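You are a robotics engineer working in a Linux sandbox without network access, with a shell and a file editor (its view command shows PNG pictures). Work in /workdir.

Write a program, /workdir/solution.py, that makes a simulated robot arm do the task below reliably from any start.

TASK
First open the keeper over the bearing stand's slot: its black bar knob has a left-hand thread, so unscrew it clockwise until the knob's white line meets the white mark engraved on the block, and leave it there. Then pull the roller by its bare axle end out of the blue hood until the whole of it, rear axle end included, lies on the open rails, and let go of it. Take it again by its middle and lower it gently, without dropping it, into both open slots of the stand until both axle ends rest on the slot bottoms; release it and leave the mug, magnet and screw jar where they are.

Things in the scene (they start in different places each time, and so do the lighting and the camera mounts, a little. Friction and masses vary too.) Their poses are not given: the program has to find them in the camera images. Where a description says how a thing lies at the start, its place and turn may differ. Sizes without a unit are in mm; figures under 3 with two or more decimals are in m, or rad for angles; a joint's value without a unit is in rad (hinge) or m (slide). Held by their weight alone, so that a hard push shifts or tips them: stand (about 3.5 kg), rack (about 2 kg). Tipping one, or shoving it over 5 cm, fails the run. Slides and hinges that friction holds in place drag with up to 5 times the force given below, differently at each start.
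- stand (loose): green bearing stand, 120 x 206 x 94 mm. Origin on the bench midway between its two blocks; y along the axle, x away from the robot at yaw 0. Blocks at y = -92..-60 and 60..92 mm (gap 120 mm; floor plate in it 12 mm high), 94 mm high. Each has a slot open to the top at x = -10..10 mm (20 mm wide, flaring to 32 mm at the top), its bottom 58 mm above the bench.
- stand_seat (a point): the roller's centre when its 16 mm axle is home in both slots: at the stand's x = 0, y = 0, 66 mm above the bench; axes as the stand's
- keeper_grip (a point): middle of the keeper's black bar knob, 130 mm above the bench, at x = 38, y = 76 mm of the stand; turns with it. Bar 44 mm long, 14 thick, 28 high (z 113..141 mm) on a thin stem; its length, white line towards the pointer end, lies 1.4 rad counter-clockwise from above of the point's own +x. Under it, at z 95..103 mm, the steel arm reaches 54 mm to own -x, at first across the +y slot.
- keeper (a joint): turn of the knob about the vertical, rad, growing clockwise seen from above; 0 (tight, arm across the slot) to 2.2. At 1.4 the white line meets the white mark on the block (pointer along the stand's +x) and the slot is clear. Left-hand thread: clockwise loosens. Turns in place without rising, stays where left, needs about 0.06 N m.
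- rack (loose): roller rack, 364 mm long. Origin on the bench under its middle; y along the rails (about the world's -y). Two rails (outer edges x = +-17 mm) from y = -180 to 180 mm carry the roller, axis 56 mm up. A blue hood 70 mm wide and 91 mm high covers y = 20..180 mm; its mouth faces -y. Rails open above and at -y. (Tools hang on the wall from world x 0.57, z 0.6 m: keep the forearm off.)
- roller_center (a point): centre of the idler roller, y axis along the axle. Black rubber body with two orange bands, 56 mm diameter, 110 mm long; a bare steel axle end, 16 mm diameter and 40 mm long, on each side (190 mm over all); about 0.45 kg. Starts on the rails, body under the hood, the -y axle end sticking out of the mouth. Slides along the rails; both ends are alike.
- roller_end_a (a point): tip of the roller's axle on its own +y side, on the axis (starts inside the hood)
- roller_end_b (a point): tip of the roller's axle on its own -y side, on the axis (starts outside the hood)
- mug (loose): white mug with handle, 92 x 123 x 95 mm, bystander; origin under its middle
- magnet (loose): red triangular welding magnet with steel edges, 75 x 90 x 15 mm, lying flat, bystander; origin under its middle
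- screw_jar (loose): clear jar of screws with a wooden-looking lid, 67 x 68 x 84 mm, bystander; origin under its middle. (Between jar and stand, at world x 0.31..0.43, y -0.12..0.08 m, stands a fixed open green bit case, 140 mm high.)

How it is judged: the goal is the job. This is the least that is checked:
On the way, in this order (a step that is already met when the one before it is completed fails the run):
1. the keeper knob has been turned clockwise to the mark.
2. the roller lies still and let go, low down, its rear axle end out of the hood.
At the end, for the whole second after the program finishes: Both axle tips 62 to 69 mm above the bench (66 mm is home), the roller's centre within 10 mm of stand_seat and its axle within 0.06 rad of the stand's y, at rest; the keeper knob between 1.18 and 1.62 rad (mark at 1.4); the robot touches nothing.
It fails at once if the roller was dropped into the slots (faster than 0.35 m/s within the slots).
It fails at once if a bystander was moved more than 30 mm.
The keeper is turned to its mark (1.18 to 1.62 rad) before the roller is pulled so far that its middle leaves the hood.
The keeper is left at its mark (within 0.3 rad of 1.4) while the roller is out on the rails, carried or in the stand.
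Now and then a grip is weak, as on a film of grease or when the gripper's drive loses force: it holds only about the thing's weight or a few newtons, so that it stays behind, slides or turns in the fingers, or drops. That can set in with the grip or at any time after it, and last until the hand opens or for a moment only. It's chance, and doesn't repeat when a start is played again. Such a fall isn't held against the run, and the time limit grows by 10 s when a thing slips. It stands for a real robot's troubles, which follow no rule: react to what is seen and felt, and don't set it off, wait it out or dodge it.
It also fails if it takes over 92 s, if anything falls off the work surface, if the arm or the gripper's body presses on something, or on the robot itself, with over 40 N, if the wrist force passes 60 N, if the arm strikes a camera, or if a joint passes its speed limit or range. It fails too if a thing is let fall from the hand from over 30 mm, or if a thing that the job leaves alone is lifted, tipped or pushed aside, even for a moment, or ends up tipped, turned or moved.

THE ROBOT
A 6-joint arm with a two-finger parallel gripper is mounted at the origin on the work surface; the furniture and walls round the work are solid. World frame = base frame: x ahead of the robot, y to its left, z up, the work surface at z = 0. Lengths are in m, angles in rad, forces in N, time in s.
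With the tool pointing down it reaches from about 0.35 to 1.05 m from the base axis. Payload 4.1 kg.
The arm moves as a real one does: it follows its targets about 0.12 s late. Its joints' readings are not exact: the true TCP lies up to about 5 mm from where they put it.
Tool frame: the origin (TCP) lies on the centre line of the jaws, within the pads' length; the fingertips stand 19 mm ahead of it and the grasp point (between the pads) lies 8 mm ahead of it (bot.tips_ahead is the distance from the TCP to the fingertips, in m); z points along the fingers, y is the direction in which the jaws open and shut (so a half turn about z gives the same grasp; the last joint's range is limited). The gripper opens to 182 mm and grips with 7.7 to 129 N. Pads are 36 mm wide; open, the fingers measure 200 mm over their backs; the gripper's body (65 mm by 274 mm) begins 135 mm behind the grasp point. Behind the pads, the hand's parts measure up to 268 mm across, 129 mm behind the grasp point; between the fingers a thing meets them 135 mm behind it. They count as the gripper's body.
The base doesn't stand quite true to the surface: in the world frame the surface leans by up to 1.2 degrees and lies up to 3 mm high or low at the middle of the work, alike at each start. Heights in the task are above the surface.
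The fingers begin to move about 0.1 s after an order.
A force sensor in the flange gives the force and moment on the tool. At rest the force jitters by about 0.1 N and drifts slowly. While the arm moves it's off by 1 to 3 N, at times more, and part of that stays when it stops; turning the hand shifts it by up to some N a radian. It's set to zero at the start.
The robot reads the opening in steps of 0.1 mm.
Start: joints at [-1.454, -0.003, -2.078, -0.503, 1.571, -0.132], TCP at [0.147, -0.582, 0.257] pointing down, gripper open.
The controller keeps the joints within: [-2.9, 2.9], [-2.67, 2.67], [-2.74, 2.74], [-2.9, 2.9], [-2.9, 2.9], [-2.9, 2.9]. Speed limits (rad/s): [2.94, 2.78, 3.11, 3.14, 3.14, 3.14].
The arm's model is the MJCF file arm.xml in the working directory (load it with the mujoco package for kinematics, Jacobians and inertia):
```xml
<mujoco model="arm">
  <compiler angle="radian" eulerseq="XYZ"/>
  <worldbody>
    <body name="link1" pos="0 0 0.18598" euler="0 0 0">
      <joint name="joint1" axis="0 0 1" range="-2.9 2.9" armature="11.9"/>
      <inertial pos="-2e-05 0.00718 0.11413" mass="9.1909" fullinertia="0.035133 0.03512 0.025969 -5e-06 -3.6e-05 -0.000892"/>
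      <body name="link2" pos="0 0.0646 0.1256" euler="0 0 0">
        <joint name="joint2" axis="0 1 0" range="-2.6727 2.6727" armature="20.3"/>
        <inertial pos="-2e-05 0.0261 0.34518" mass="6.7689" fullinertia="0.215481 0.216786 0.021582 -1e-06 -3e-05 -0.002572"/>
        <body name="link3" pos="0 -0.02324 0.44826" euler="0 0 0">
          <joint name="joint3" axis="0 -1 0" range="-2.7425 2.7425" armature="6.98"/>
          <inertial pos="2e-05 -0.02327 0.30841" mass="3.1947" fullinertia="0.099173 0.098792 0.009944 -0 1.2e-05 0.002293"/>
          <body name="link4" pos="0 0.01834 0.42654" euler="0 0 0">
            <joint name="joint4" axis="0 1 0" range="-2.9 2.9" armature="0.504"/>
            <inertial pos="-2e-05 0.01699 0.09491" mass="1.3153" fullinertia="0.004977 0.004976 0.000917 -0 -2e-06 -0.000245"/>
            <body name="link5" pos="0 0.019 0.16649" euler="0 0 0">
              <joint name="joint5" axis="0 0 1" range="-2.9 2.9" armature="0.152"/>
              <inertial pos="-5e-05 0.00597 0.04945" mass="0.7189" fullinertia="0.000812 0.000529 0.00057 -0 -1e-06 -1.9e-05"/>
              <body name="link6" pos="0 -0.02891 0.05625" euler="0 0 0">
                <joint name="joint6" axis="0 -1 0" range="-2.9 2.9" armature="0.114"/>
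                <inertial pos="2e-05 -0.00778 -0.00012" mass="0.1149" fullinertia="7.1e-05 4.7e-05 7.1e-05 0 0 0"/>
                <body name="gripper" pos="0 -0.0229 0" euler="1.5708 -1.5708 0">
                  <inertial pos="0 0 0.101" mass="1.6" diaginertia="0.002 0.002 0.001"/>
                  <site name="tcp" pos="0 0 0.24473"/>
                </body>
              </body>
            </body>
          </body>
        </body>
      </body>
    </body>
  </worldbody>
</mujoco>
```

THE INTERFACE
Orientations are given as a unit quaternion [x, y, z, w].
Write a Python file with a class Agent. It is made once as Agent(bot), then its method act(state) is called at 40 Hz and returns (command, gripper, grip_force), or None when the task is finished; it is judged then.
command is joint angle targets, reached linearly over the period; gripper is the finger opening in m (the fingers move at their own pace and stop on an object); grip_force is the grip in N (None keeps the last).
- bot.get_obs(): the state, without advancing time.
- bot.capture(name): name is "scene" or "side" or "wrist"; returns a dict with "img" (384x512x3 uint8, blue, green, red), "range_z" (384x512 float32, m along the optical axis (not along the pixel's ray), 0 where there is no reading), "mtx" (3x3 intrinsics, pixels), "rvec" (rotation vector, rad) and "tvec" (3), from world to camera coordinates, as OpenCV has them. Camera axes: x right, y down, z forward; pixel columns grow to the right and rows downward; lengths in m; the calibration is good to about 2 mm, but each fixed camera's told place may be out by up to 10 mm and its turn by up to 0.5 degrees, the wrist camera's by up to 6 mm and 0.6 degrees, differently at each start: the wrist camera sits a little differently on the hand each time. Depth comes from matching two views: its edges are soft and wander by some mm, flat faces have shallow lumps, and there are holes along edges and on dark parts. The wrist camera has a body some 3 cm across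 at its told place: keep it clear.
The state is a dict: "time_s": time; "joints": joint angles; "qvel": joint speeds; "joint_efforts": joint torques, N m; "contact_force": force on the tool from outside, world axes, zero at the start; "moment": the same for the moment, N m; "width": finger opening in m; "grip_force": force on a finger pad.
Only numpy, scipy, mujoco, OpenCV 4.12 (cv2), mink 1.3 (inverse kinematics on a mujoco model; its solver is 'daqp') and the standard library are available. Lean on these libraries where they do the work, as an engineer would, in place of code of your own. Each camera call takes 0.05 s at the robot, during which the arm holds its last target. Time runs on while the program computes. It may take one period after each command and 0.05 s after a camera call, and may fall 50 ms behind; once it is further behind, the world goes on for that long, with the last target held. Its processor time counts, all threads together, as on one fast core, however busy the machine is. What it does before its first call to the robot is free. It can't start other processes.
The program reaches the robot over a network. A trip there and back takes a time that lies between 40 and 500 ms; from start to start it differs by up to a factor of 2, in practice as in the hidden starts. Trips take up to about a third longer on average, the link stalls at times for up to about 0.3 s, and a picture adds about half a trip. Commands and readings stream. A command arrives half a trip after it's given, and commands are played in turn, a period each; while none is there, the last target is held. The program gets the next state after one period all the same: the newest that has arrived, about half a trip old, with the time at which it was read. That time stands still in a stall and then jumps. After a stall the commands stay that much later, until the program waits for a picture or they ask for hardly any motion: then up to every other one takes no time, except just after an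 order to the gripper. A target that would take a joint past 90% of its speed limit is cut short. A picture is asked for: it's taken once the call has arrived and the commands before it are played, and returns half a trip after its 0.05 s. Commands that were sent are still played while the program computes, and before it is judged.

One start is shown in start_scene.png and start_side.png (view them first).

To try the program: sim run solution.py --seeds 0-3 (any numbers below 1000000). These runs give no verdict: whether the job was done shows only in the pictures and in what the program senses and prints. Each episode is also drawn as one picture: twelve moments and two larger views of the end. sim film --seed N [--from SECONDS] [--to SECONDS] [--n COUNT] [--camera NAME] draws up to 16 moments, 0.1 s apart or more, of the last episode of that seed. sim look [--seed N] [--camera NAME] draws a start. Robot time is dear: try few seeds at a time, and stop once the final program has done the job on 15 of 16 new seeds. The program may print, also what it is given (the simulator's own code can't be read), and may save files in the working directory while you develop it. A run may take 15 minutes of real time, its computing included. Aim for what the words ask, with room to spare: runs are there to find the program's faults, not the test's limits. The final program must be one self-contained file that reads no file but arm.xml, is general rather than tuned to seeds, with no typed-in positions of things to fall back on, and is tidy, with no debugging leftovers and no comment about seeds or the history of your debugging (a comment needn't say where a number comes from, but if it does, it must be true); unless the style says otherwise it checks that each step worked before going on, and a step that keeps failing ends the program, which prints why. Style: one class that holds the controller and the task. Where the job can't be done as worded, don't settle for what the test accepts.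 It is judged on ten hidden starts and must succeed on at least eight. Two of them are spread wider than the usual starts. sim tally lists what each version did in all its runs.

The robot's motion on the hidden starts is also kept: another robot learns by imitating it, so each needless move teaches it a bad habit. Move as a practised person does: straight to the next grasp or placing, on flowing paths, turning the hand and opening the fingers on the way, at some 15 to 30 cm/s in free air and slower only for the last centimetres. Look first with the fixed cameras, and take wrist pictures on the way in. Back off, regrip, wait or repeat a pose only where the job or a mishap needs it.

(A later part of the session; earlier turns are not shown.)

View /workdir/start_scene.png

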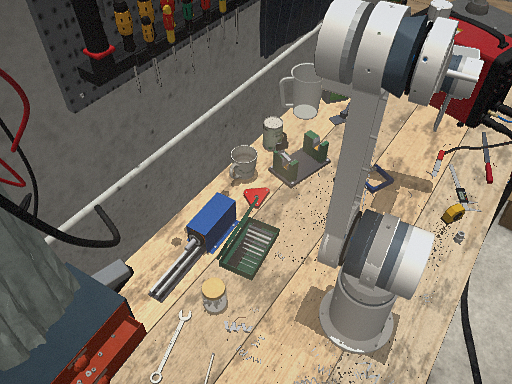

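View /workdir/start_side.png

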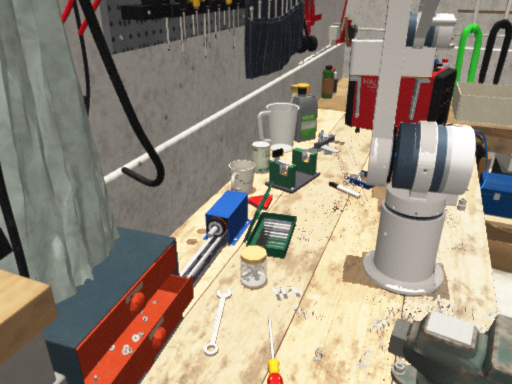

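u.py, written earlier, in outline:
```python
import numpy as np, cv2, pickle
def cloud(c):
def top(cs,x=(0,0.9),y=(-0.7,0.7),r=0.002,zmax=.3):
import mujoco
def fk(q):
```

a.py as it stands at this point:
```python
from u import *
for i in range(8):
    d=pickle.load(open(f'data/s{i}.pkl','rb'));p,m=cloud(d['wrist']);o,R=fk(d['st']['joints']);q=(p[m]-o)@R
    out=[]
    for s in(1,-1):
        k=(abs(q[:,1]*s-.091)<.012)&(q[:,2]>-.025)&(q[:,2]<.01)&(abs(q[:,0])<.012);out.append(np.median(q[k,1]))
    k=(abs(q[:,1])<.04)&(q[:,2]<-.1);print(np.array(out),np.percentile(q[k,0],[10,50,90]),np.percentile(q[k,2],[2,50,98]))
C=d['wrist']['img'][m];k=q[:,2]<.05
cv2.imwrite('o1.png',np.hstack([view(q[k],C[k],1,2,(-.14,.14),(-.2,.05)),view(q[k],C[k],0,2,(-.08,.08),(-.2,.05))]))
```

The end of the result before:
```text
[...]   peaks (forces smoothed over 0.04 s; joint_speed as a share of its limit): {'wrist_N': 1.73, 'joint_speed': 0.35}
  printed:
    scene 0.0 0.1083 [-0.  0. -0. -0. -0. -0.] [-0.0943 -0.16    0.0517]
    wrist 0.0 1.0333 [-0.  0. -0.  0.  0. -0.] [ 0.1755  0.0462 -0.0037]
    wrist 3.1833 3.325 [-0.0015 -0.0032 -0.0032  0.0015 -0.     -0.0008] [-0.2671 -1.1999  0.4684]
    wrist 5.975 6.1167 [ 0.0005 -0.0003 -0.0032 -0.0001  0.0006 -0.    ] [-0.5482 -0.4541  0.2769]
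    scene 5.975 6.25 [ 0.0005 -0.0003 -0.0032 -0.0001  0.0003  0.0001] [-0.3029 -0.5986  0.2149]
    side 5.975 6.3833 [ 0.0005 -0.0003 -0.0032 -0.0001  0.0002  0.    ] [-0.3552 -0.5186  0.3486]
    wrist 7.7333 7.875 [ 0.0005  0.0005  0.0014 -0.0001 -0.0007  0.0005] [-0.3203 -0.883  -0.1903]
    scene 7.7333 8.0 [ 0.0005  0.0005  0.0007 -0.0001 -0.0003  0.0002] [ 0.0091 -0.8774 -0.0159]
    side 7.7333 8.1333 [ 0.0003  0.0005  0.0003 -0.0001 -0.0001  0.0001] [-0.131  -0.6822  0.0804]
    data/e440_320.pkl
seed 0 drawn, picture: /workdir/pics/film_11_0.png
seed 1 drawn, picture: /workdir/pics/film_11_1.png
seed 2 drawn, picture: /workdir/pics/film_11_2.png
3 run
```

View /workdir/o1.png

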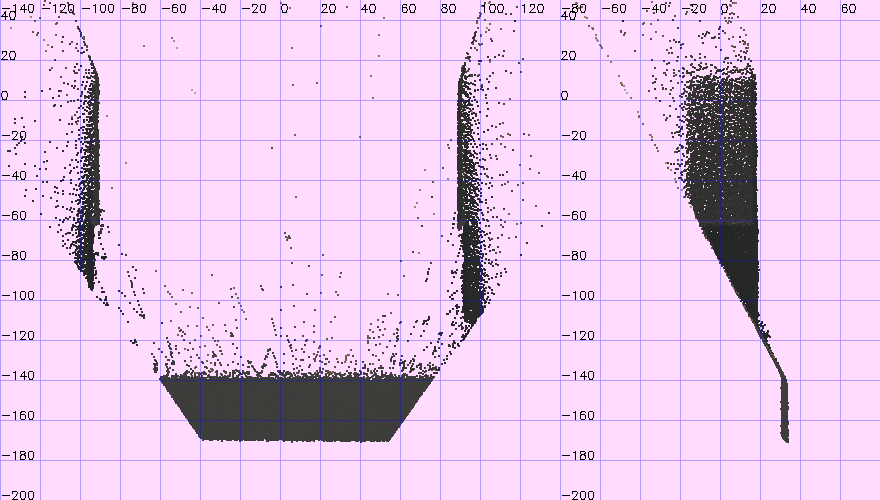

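```bash
cd /workdir; cat > a.py <<'E'
from u import *
E=[pickle.load(open(f'data/{n}.pkl','rb')) for n in('e450_435','e445_320','e440_320')]
dm=lambda c:cv2.applyColorMap((c['range_z']*500).clip(0,255).astype('u1'),cv2.COLORMAP_TURBO)
cv2.imwrite('o1.png',np.vstack([np.hstack([L[2]['img'],dm(L[2]),L[3]['img'],L[6]['img']]) for a,h,L in E]))
L=E[1][2]
z=lambda im,f:cv2.resize(im,None,fx=f,fy=f,interpolation=cv2.INTER_CUBIC)
cv2.imwrite('o2.png',np.vstack([np.hstack([z(L[2]['img'][54:310,150:406],4),z(L[6]['img'][54:310,100:356],4)]),np.hstack([z(L[7]['img'],2),z(L[8]['img'],2)])]))
E
python a.py
```

View /workdir/o1.png

View /workdir/o2.png

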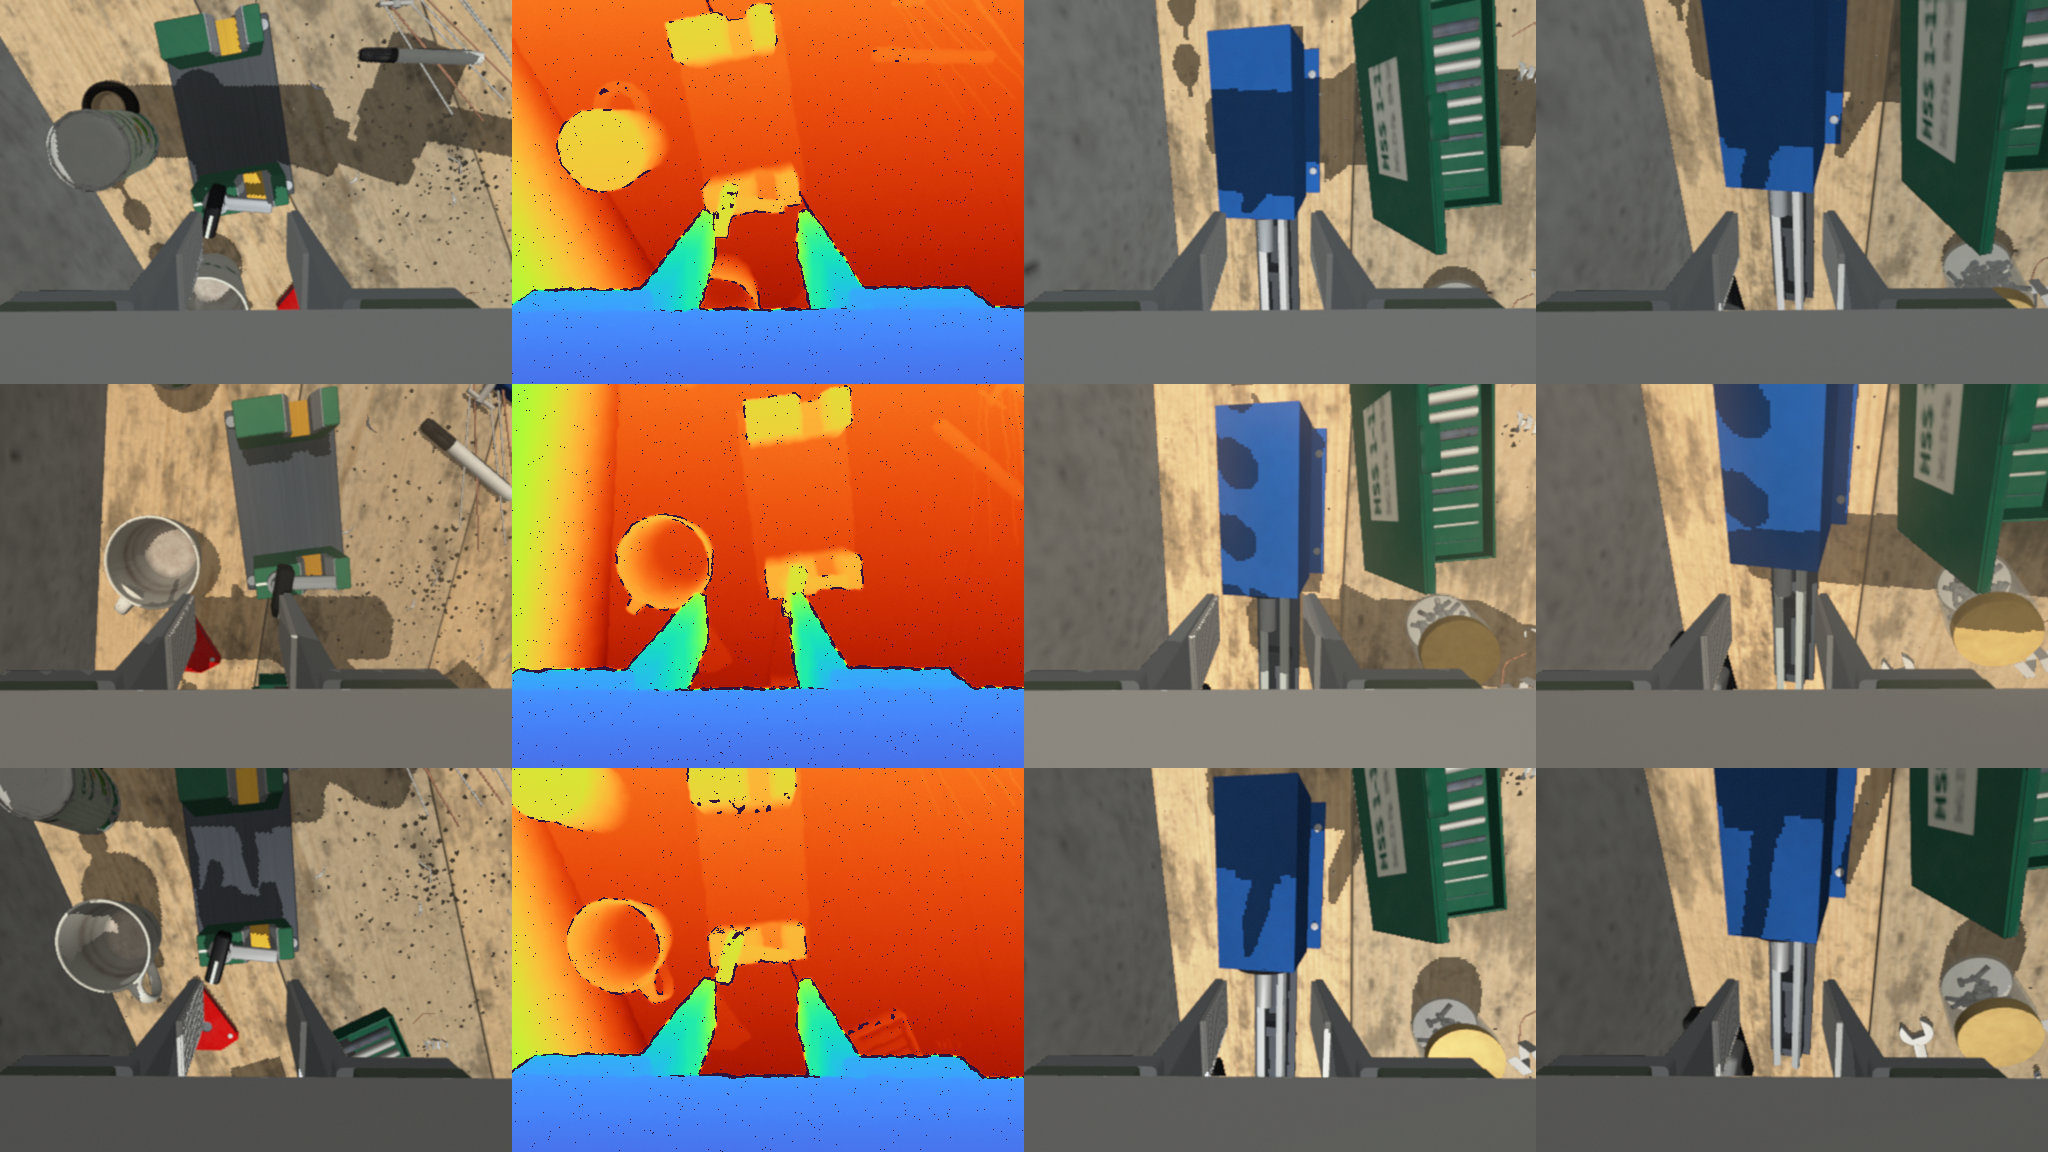

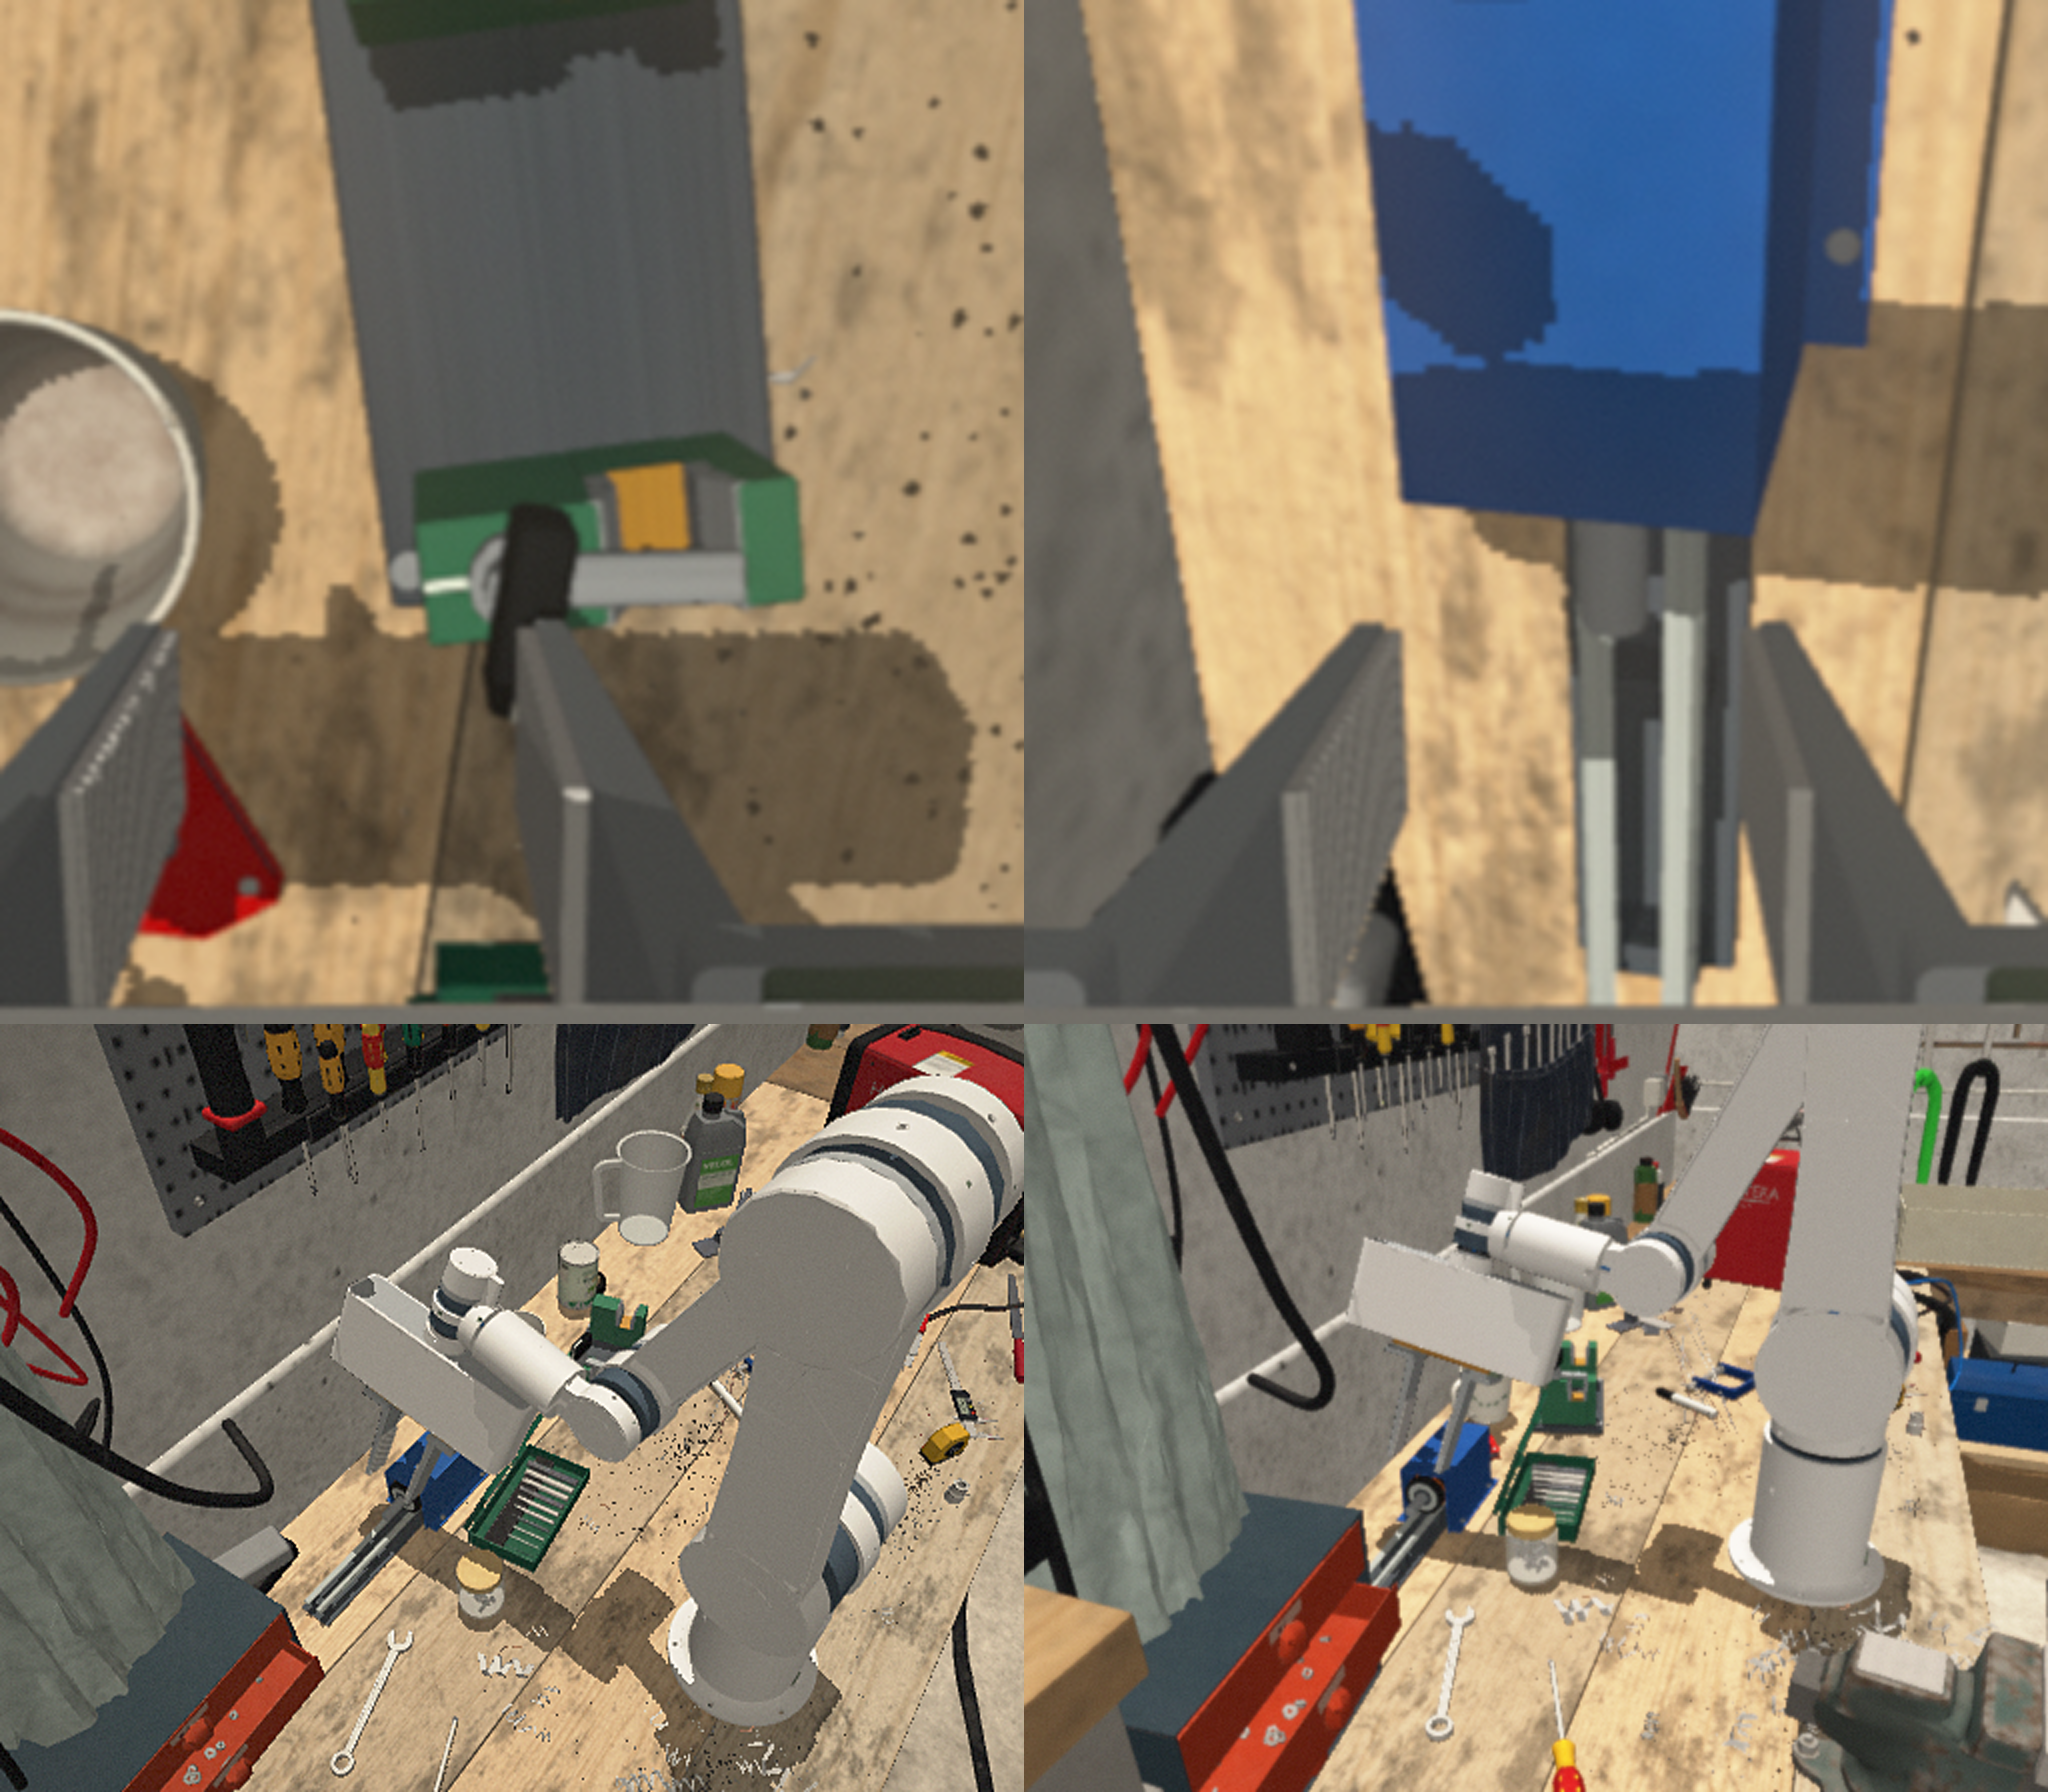

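```bash
cd /workdir; cat > a.py <<'E'
from u import *
from scipy.spatial.transform import Rotation as Rot
E=[pickle.load(open(f'data/{n}.pkl','rb')) for n in('e450_435','e445_320','e440_320')]
def pts(c,t=.012):
    p,m=cloud(c);z=c['range_z'];m&=(cv2.dilate(z,np.ones((3,3)))-cv2.erode(np.where(z>0,z,9).astype('f'),np.ones((3,3))))<t
    p=p[m];C=c['img'][m];o=np.argsort(p[:,2]);return p[o],C[o]
for a,h,L in E:
  for i in(1,2,3,6):
    p,C=pts(L[i]);q=p[abs(p[:,2])<.015]
    for _ in range(6):
        A=np.c_[q[:,:2]-[.45,-.1],np.ones(len(q))];w=np.linalg.lstsq(A,q[:,2])[0];r=q[:,2]-A@w;q=q[abs(r)<2.2*r.std()]
    k=(p[:,0]>.64)&(p[:,2]>.03)
    print(i,w,r.std(),'wall',np.median(p[k,0]) if k.any() else 0)
    k=(p[:,0]<.45)&(p[:,2]>.1)&(C[:,1]>1.5*C[:,2])
    if i==3: print('lid',p[k].min(0),p[k].max(0),p[k][p[k,1].argmax()],p[k][p[k,1].argmin()])
a,h,L=E[0]
p,C=pts(L[2]);q=Rot.from_euler('z',-a[3]).apply(p-[a[1],a[2],0]);k=(q[:,2]<.16)&(abs(q[:,0])<.08)&(abs(q[:,1])<.12);q=q[k];C=C[k]
r1=np.hstack([view(q,C,0,1,(-.12,.12),(-.12,.12),.0004),view(q,C,0,2,(-.12,.12),(-.04,.2),.0004),view(q,C,1,2,(-.2,.2),(-.04,.2),.0004)])
p,C=pts(L[3]);q=Rot.from_euler('z',-h[3]).apply(p-[h[1],h[2],0]);k=(q[:,2]<.11)&(abs(q[:,0])<.06);q=q[k];C=C[k]
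r2=np.hstack([view(q,C,1,0,(-.12,.2),(-.12,.12),.0004),view(q,C,0,2,(-.08,.08),(-.04,.2),.0004),view(q,C,1,2,(-.2,.2),(-.04,.2),.0004)])
cv2.imwrite('o1.png',np.vstack([r1,r2]))
P=[pts(L[i],.03) for a,h,L in E for i in(0,4,5,7,8)]
p,C=map(np.concatenate,zip(*P));k=(p[:,2]>.23)&(p[:,2]<.5)&(p[:,1]>.21)
r1=np.hstack([view(p[k],C[k],0,1,(.3,.7),(.2,.6),.0008),view(p[k],C[k],0,2,(.3,.7),(.2,.6),.0008),view(p[k&(p[:,0]<.64)],C[k&(p[:,0]<.64)],1,2,(.2,.6),(.2,.6),.0008)])
c=E[1][2][5];p,C=pts(c,.03);o,R=fk(c['q']);q=(p-o)@R;k=(abs(q[:,0])<.15)&(abs(q[:,1])<.3)
r2=np.hstack([view(q[k],C[k],1,2,(-.3,.3),(-.37,.03),.0008),view(q[k],C[k],0,2,(-.3,.3),(-.37,.03),.0008)])
cv2.imwrite('o2.png',np.vstack([r1,r2]))
E
python a.py
```

View /workdir/o1.png

View /workdir/o2.png

```text
1 [-0.0033 -0.0034  0.0035] 0.0008307054707693011 wall 0
2 [-0.0001 -0.0074  0.0002] 0.0007666509622320978 wall 0.6600832510099467
3 [0.0014 0.0003 0.0006] 0.0008567662100429247 wall 0.6597160970305164
lid [ 0.3736 -0.0956  0.1   ] [0.419  0.0807 0.1429] [0.387  0.0807 0.1178] [ 0.4176 -0.0956  0.1005]
6 [-0.0006 -0.0006  0.0016] 0.0007709860043923079 wall 0.6594584008669807
1 [-0.0093 -0.0044  0.0011] 0.0008218295581554841 wall 0
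2 [-0.0057 -0.0025  0.0015] 0.0007877247733160848 wall 0.6632013634949552
3 [-0.0047  0.0017  0.0015] 0.0008461872020373383 wall 0.6645041407482241
lid [ 0.3793 -0.0626  0.1001] [0.4186 0.0779 0.1439] [0.3815 0.0779 0.1376] [ 0.4167 -0.0626  0.1036]
6 [-0.0065  0.0005  0.0023] 0.0007519205557319718 wall 0.6644469046739949
1 [-0.0152 -0.0086 -0.0043] 0.0008263406899010598 wall 0
2 [-0.0121 -0.0035 -0.0002] 0.0007793911430352131 wall 0.6583428062277737
3 [-0.0115  0.0009 -0.0008] 0.0008154727572643825 wall 0.658991372348082
lid [ 0.3708 -0.0348  0.1   ] [0.4046 0.0834 0.1421] [0.389  0.0834 0.1028] [ 0.4046 -0.0348  0.1082]
6 [-0.0147  0.0001  0.0007] 0.000707598365614417 wall 0.6590990573367778
```

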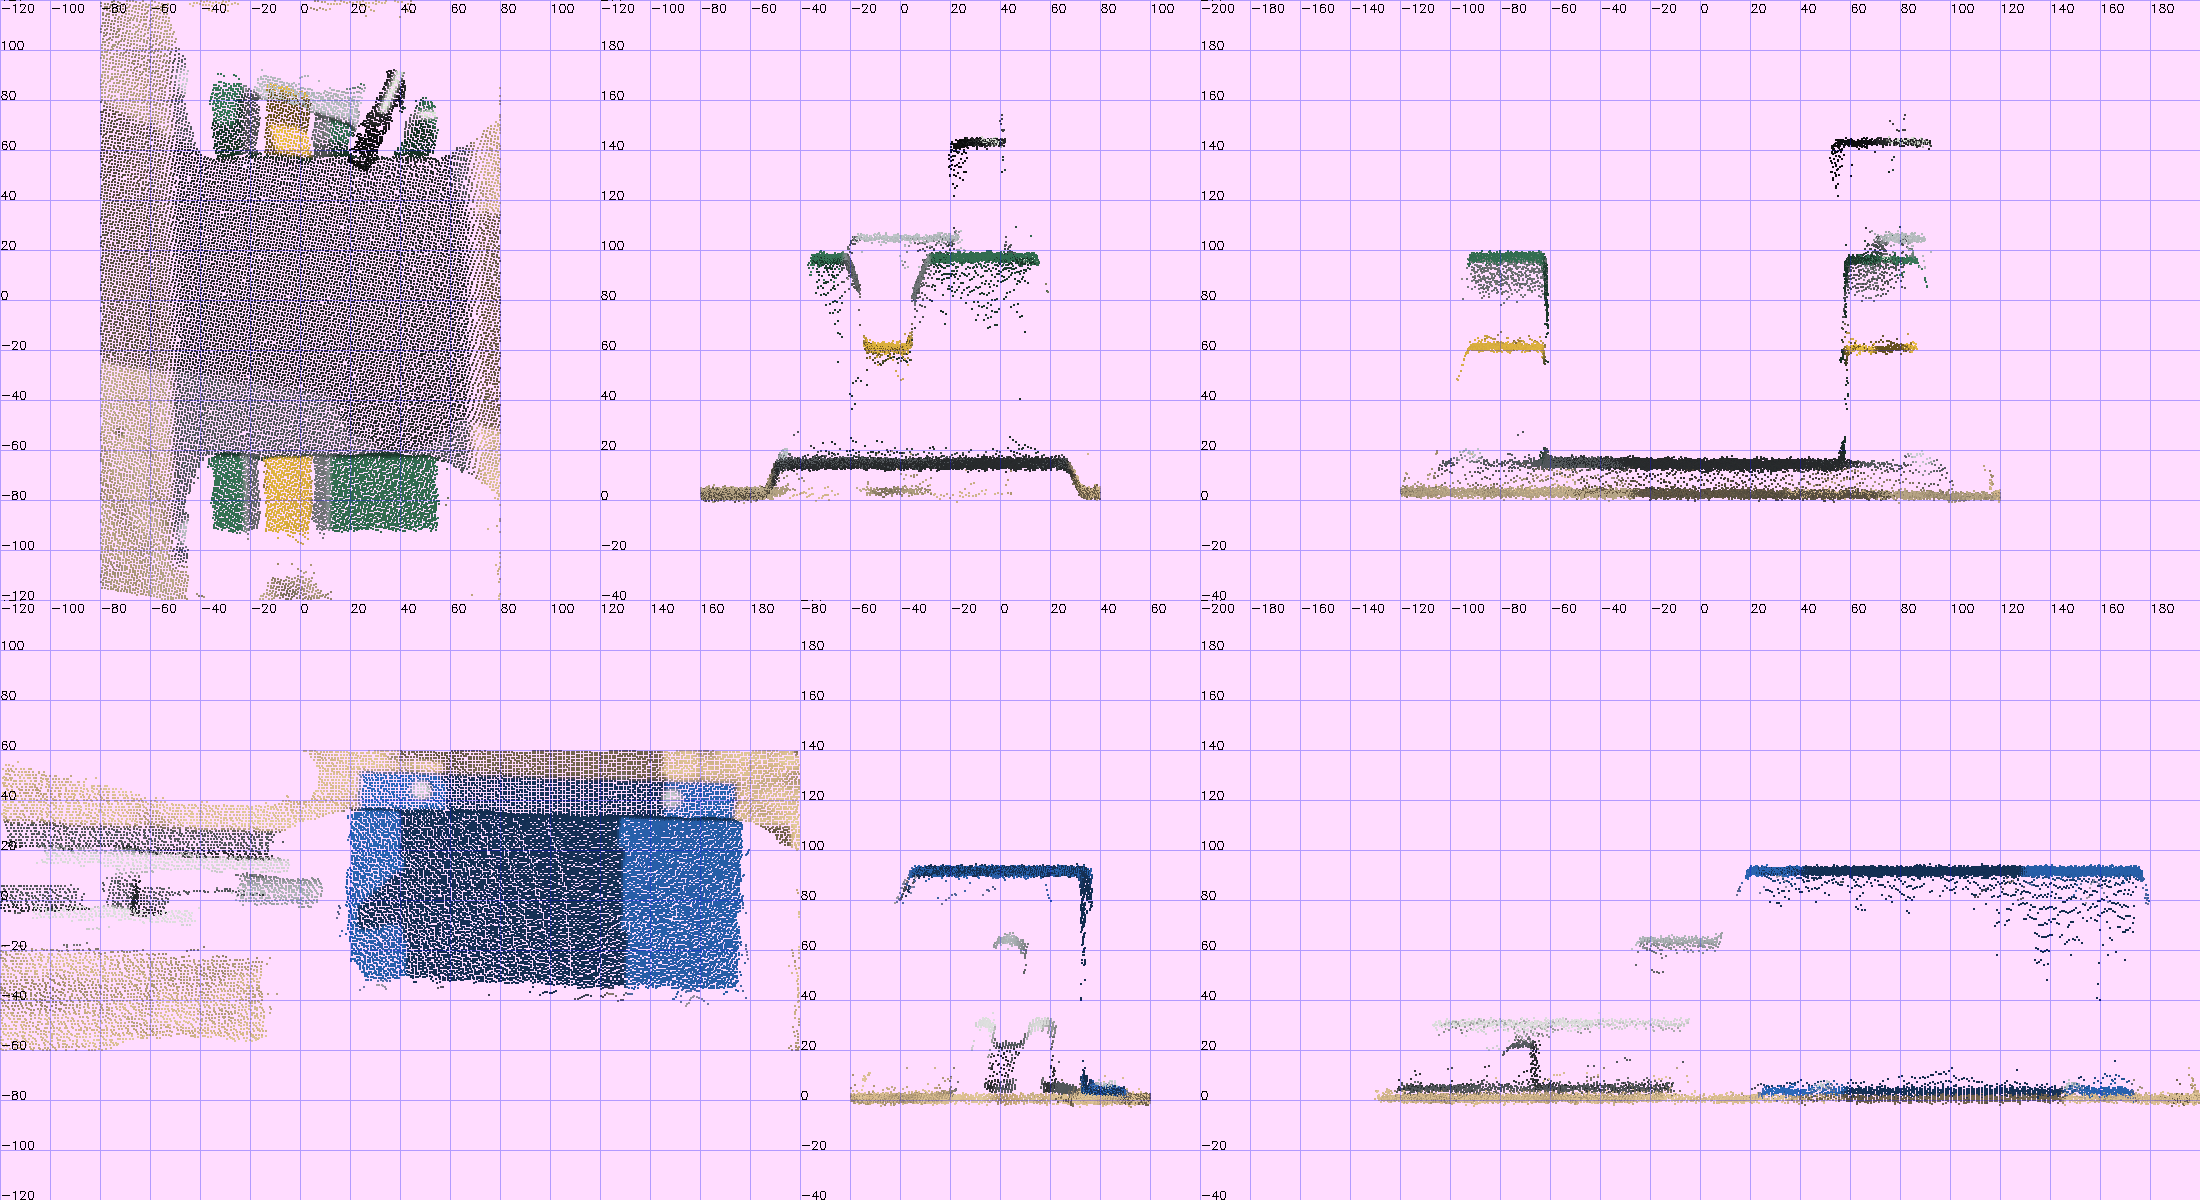

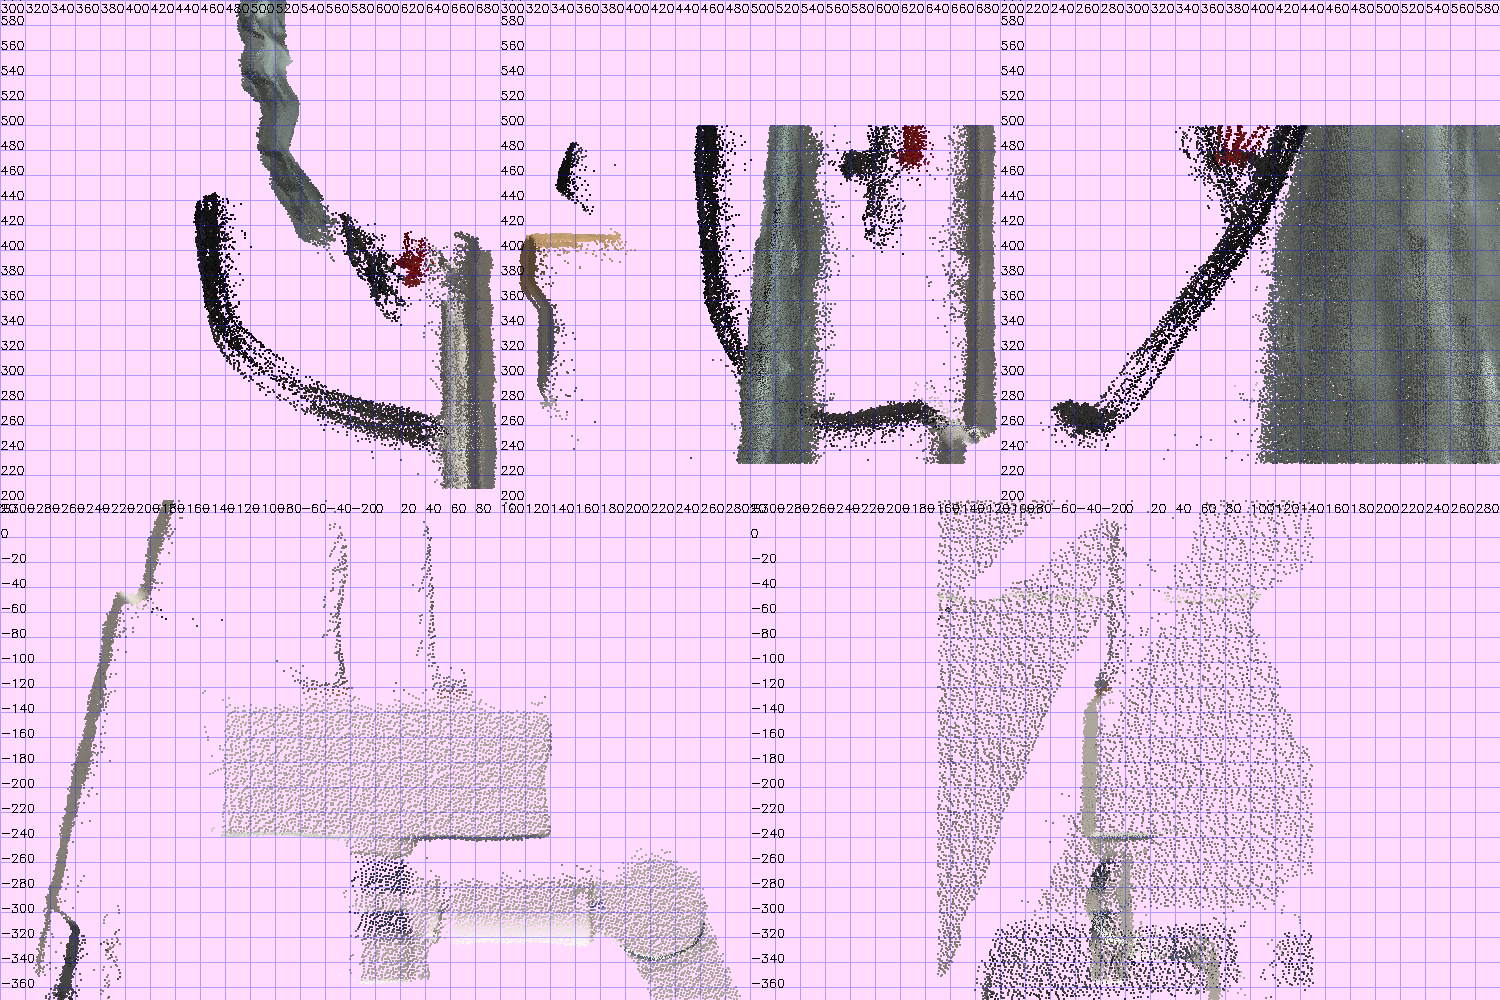

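```bash
cd /workdir; cat > a.py <<'E'
from u import *
from scipy.spatial.transform import Rotation as Rot
E=[pickle.load(open(f'data/{n}.pkl','rb')) for n in('e450_435','e445_320','e440_320')]
def pts(c,t=.012):
    p,m=cloud(c);z=c['range_z'];m&=(cv2.dilate(z,np.ones((3,3)))-cv2.erode(np.where(z>0,z,9).astype('f'),np.ones((3,3))))<t
    return p[m],c['img'][m]
c=E[0][2][3];p,C=pts(c);lid=p[(p[:,0]<.45)&(p[:,2]>.1)&(C[:,1]>1.5*C[:,2])][::5]
o,R=fk(c['q']);q=(p-o)@R;k=q[:,2]<.025
cv2.imwrite('o1.png',np.hstack([view(q[k],C[k],1,2,(-.14,.14),(-.2,.05),.0003),view(q[k],C[k],0,2,(-.08,.08),(-.2,.05),.0003)]))
cb=np.array([(0.64,0.255,0.27),(0.56,0.275,0.262),(0.51,0.30,0.29),(0.475,0.335,0.345),(0.465,0.4,0.44)]);cb=np.concatenate([np.linspace(a,b,20) for a,b in zip(cb,cb[1:])])
def box(q,lo,hi):
    d=np.maximum(np.array(lo)-q,q-hi);return np.linalg.norm(np.maximum(d,0),axis=1)+np.minimum(d.max(1),0)
B=((-.0325,-.137,-.24),(.0325,.137,-.127))
cor=np.array(np.meshgrid(*zip(*B))).reshape(3,-1).T
for x,y,dl in[(.525,.09,-.05),(.52,.125,0),(.525,.145,-.06),(.54,.125,.06),(.545,.08,.09),(.52,.15,.1),(.53,.055,-.03),(.55,.17,0),(.55,.1,-.1)]:
  print(x,y,dl);Z=Rot.from_euler('z',dl)
  for ph in(0,.15,.3,.4,.5,.6):
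    out=max(.030,.018/np.cos(ph)+.035*np.tan(ph)+.004)
    def cl(th,s):
        R=Z*Rot.from_euler('y',-th)*Rot.from_euler('x',ph)*Rot.from_euler('ZX',[-np.pi/2,np.pi]);o=np.array([x,y,.056])+Z.apply([0,s,0])-R.apply([0,0,.010])
        return np.array([.66-(R.apply(cor)+o)[:,0].max(),box(R.inv().apply(lid-o),*B).min(),box(R.inv().apply(cb-o),*B).min()-.008])
    T=np.arange(0,.6,.025)
    a=max(T,key=lambda t:cl(t,out-.02).min());b=max(T,key=lambda t:cl(t,out-.02+.155).min())
    print('  ',ph,'start %.2f'%a,(cl(a,out-.02)*1e3).round(),'end same',(cl(a,out+.135)*1e3).round(),'end %.2f'%b,(cl(b,out+.135)*1e3).round())
E
python a.py
```

View /workdir/o1.png

```text
0.525 0.09 -0.05
   0 start 0.20 [ 26.  27. 120.] end same [ 18. 153. -28.] end 0.58 [ 85. 149. -15.]
   0.15 start 0.18 [ 24.  24. 147.] end same [ 16. 133.  -5.] end 0.58 [ 85. 126.   3.]
   0.3 start 0.15 [ 20.  19. 167.] end same [ 13. 115.  19.] end 0.58 [ 81. 102.  21.]
   0.4 start 0.12 [ 17.  14. 178.] end same [  9. 105.  34.] end 0.30 [33. 96. 30.]
   0.5 start 0.08 [  9.  11. 189.] end same [ 2. 96. 51.] end 0.38 [42. 78. 40.]
   0.6 start 0.05 [  6.   4. 198.] end same [-2. 85. 65.] end 0.45 [49. 57. 46.]
0.52 0.125 0
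   0 start 0.23 [37. 35. 84.] end same [ 37. 180. -40.] end 0.58 [100. 177. -26.]
   0.15 start 0.18 [ 28.  25. 108.] end same [ 28. 160. -35.] end 0.58 [ 96. 154. -14.]
   0.3 start 0.12 [ 19.  22. 129.] end same [ 19. 143. -15.] end 0.58 [ 91. 129.  -4.]
   0.4 start 0.10 [ 15.  17. 141.] end same [ 15. 132.  -1.] end 0.00 [  3. 137.   3.]
   0.5 start 0.08 [ 11.  11. 151.] end same [ 11. 120.  15.] end 0.10 [ 14. 119.  13.]
   0.6 start 0.03 [  5.   8. 162.] end same [  5. 110.  33.] end 0.20 [25. 97. 24.]
0.525 0.145 -0.06
   0 start 0.38 [55. 52. 73.] end same [ 46. 207. -29.] end 0.08 [ -3. 211. -26.]
   0.15 start 0.25 [36. 36. 94.] end same [ 27. 187. -40.] end 0.58 [ 84. 182. -29.]
   0.3 start 0.18 [ 24.  23. 115.] end same [ 15. 168. -27.] end 0.58 [ 80. 156. -18.]
   0.4 start 0.12 [ 17.  17. 128.] end same [  8. 157. -14.] end 0.03 [ -7. 162. -10.]
   0.5 start 0.08 [ 10.  12. 140.] end same [  0. 145.   4.] end 0.10 [  4. 144.   2.]
   0.6 start 0.05 [  6.   5. 150.] end same [ -3. 131.  21.] end 0.18 [ 12. 122.  13.]
0.54 0.125 0.06
   0 start 0.25 [20. 22. 76.] end same [ 29. 169. -40.] end 0.58 [ 88. 168. -31.]
   0.15 start 0.23 [ 13.  14. 101.] end same [ 23. 149. -38.] end 0.58 [ 83. 142. -19.]
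   0.3 start 0.20 [  7.   9. 121.] end same [ 16. 130. -20.] end 0.58 [ 77. 116. -10.]
   0.4 start 0.20 [  5.   3. 130.] end same [ 14. 117.  -9.] end 0.58 [72. 99. -3.]
   0.5 start 0.20 [  2.   2. 139.] end same [ 12. 102.   5.] end 0.58 [67. 80.  6.]
   0.6 start 0.20 [  0.  -1. 148.] end same [10. 86. 18.] end 0.28 [19. 80. 16.]
0.545 0.08 0.09
   0 start 0.25 [ 15.  15. 117.] end same [ 28. 119. -25.] end 0.58 [ 87. 118.  -8.]
   0.15 start 0.25 [ 11.   9. 142.] end same [25. 98. -4.] end 0.58 [81. 93. 10.]
   0.3 start 0.23 [  4.   6. 160.] end same [18. 81. 16.] end 0.58 [75. 68. 25.]
   0.4 start 0.23 [  1.   0. 170.] end same [15. 69. 29.] end 0.58 [70. 52. 34.]
   0.5 start 0.23 [ -1.  -1. 179.] end same [13. 56. 40.] end 0.48 [49. 40. 40.]
   0.6 start 0.23 [ -4.  -2. 187.] end same [10. 43. 51.] end 0.38 [30. 31. 48.]
0.52 0.15 0.1
   0 start 0.25 [39. 40. 53.] end same [ 55. 190. -28.] end 0.58 [113. 188. -14.]
   0.15 start 0.20 [28. 25. 75.] end same [ 43. 170. -40.] end 0.58 [107. 164. -14.]
   0.3 start 0.15 [17. 18. 94.] end same [ 33. 152. -38.] end 0.58 [101. 138.  -8.]
   0.4 start 0.12 [ 12.  13. 106.] end same [ 28. 140. -26.] end 0.58 [ 96. 121.  -3.]
   0.5 start 0.10 [  8.   8. 117.] end same [ 23. 127. -14.] end 0.58 [ 91. 102.   3.]
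   0.6 start 0.08 [  4.   3. 127.] end same [ 19. 114.   1.] end 0.58 [85. 83.  7.]
0.53 0.055 -0.03
   0 start 0.23 [ 26.  23. 153.] end same [ 21. 115.   0.] end 0.58 [ 84. 112.  13.]
   0.15 start 0.20 [ 23.  20. 179.] end same [18. 95. 26.] end 0.58 [83. 88. 35.]
   0.3 start 0.15 [ 14.  17. 199.] end same [10. 79. 50.] end 0.58 [78. 65. 51.]
   0.4 start 0.12 [ 10.  11. 209.] end same [ 6. 70. 65.] end 0.48 [57. 53. 58.]
   0.5 start 0.10 [  6.   6. 219.] end same [ 2. 61. 78.] end 0.40 [42. 42. 67.]
   0.6 start 0.05 [  0.   2. 229.] end same [-4. 54. 92.] end 0.35 [31. 31. 76.]
0.55 0.17 0
   0 start 0.58 [70. 67. 48.] end same [ 70. 222. -17.] end 0.33 [ 24. 223. -11.]
   0.15 start 0.48 [48. 44. 65.] end same [ 48. 198. -35.] end 0.10 [-13. 207. -29.]
   0.3 start 0.38 [27. 26. 80.] end same [ 27. 174. -40.] end 0.58 [ 61. 167. -35.]
   0.4 start 0.33 [16. 16. 90.] end same [ 16. 159. -38.] end 0.58 [ 57. 148. -29.]
   0.5 start 0.28 [  7.   9. 101.] end same [  7. 144. -27.] end 0.05 [-22. 163. -22.]
   0.6 start 0.28 [  4.   3. 109.] end same [  4. 125. -15.] end 0.15 [-11. 136. -11.]
0.55 0.1 -0.1
   0 start 0.33 [ 20.  16. 113.] end same [  5. 170. -37.] end 0.58 [ 50. 169. -32.]
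   0.15 start 0.25 [ 10.  10. 139.] end same [ -5. 150. -14.] end 0.58 [ 54. 144. -10.]
   0.3 start 0.23 [  8.   5. 159.] end same [ -8. 130.  11.] end 0.58 [ 52. 117.   8.]
   0.4 start 0.20 [  4.   3. 169.] end same [-11. 118.  26.] end 0.40 [ 19. 107.  19.]
   0.5 start 0.20 [  4.   1. 178.] end same [-11. 103.  39.] end 0.48 [28. 85. 28.]
   0.6 start 0.18 [ -0.   0. 188.] end same [-16.  90.  53.] end 0.55 [35. 62. 35.]
```

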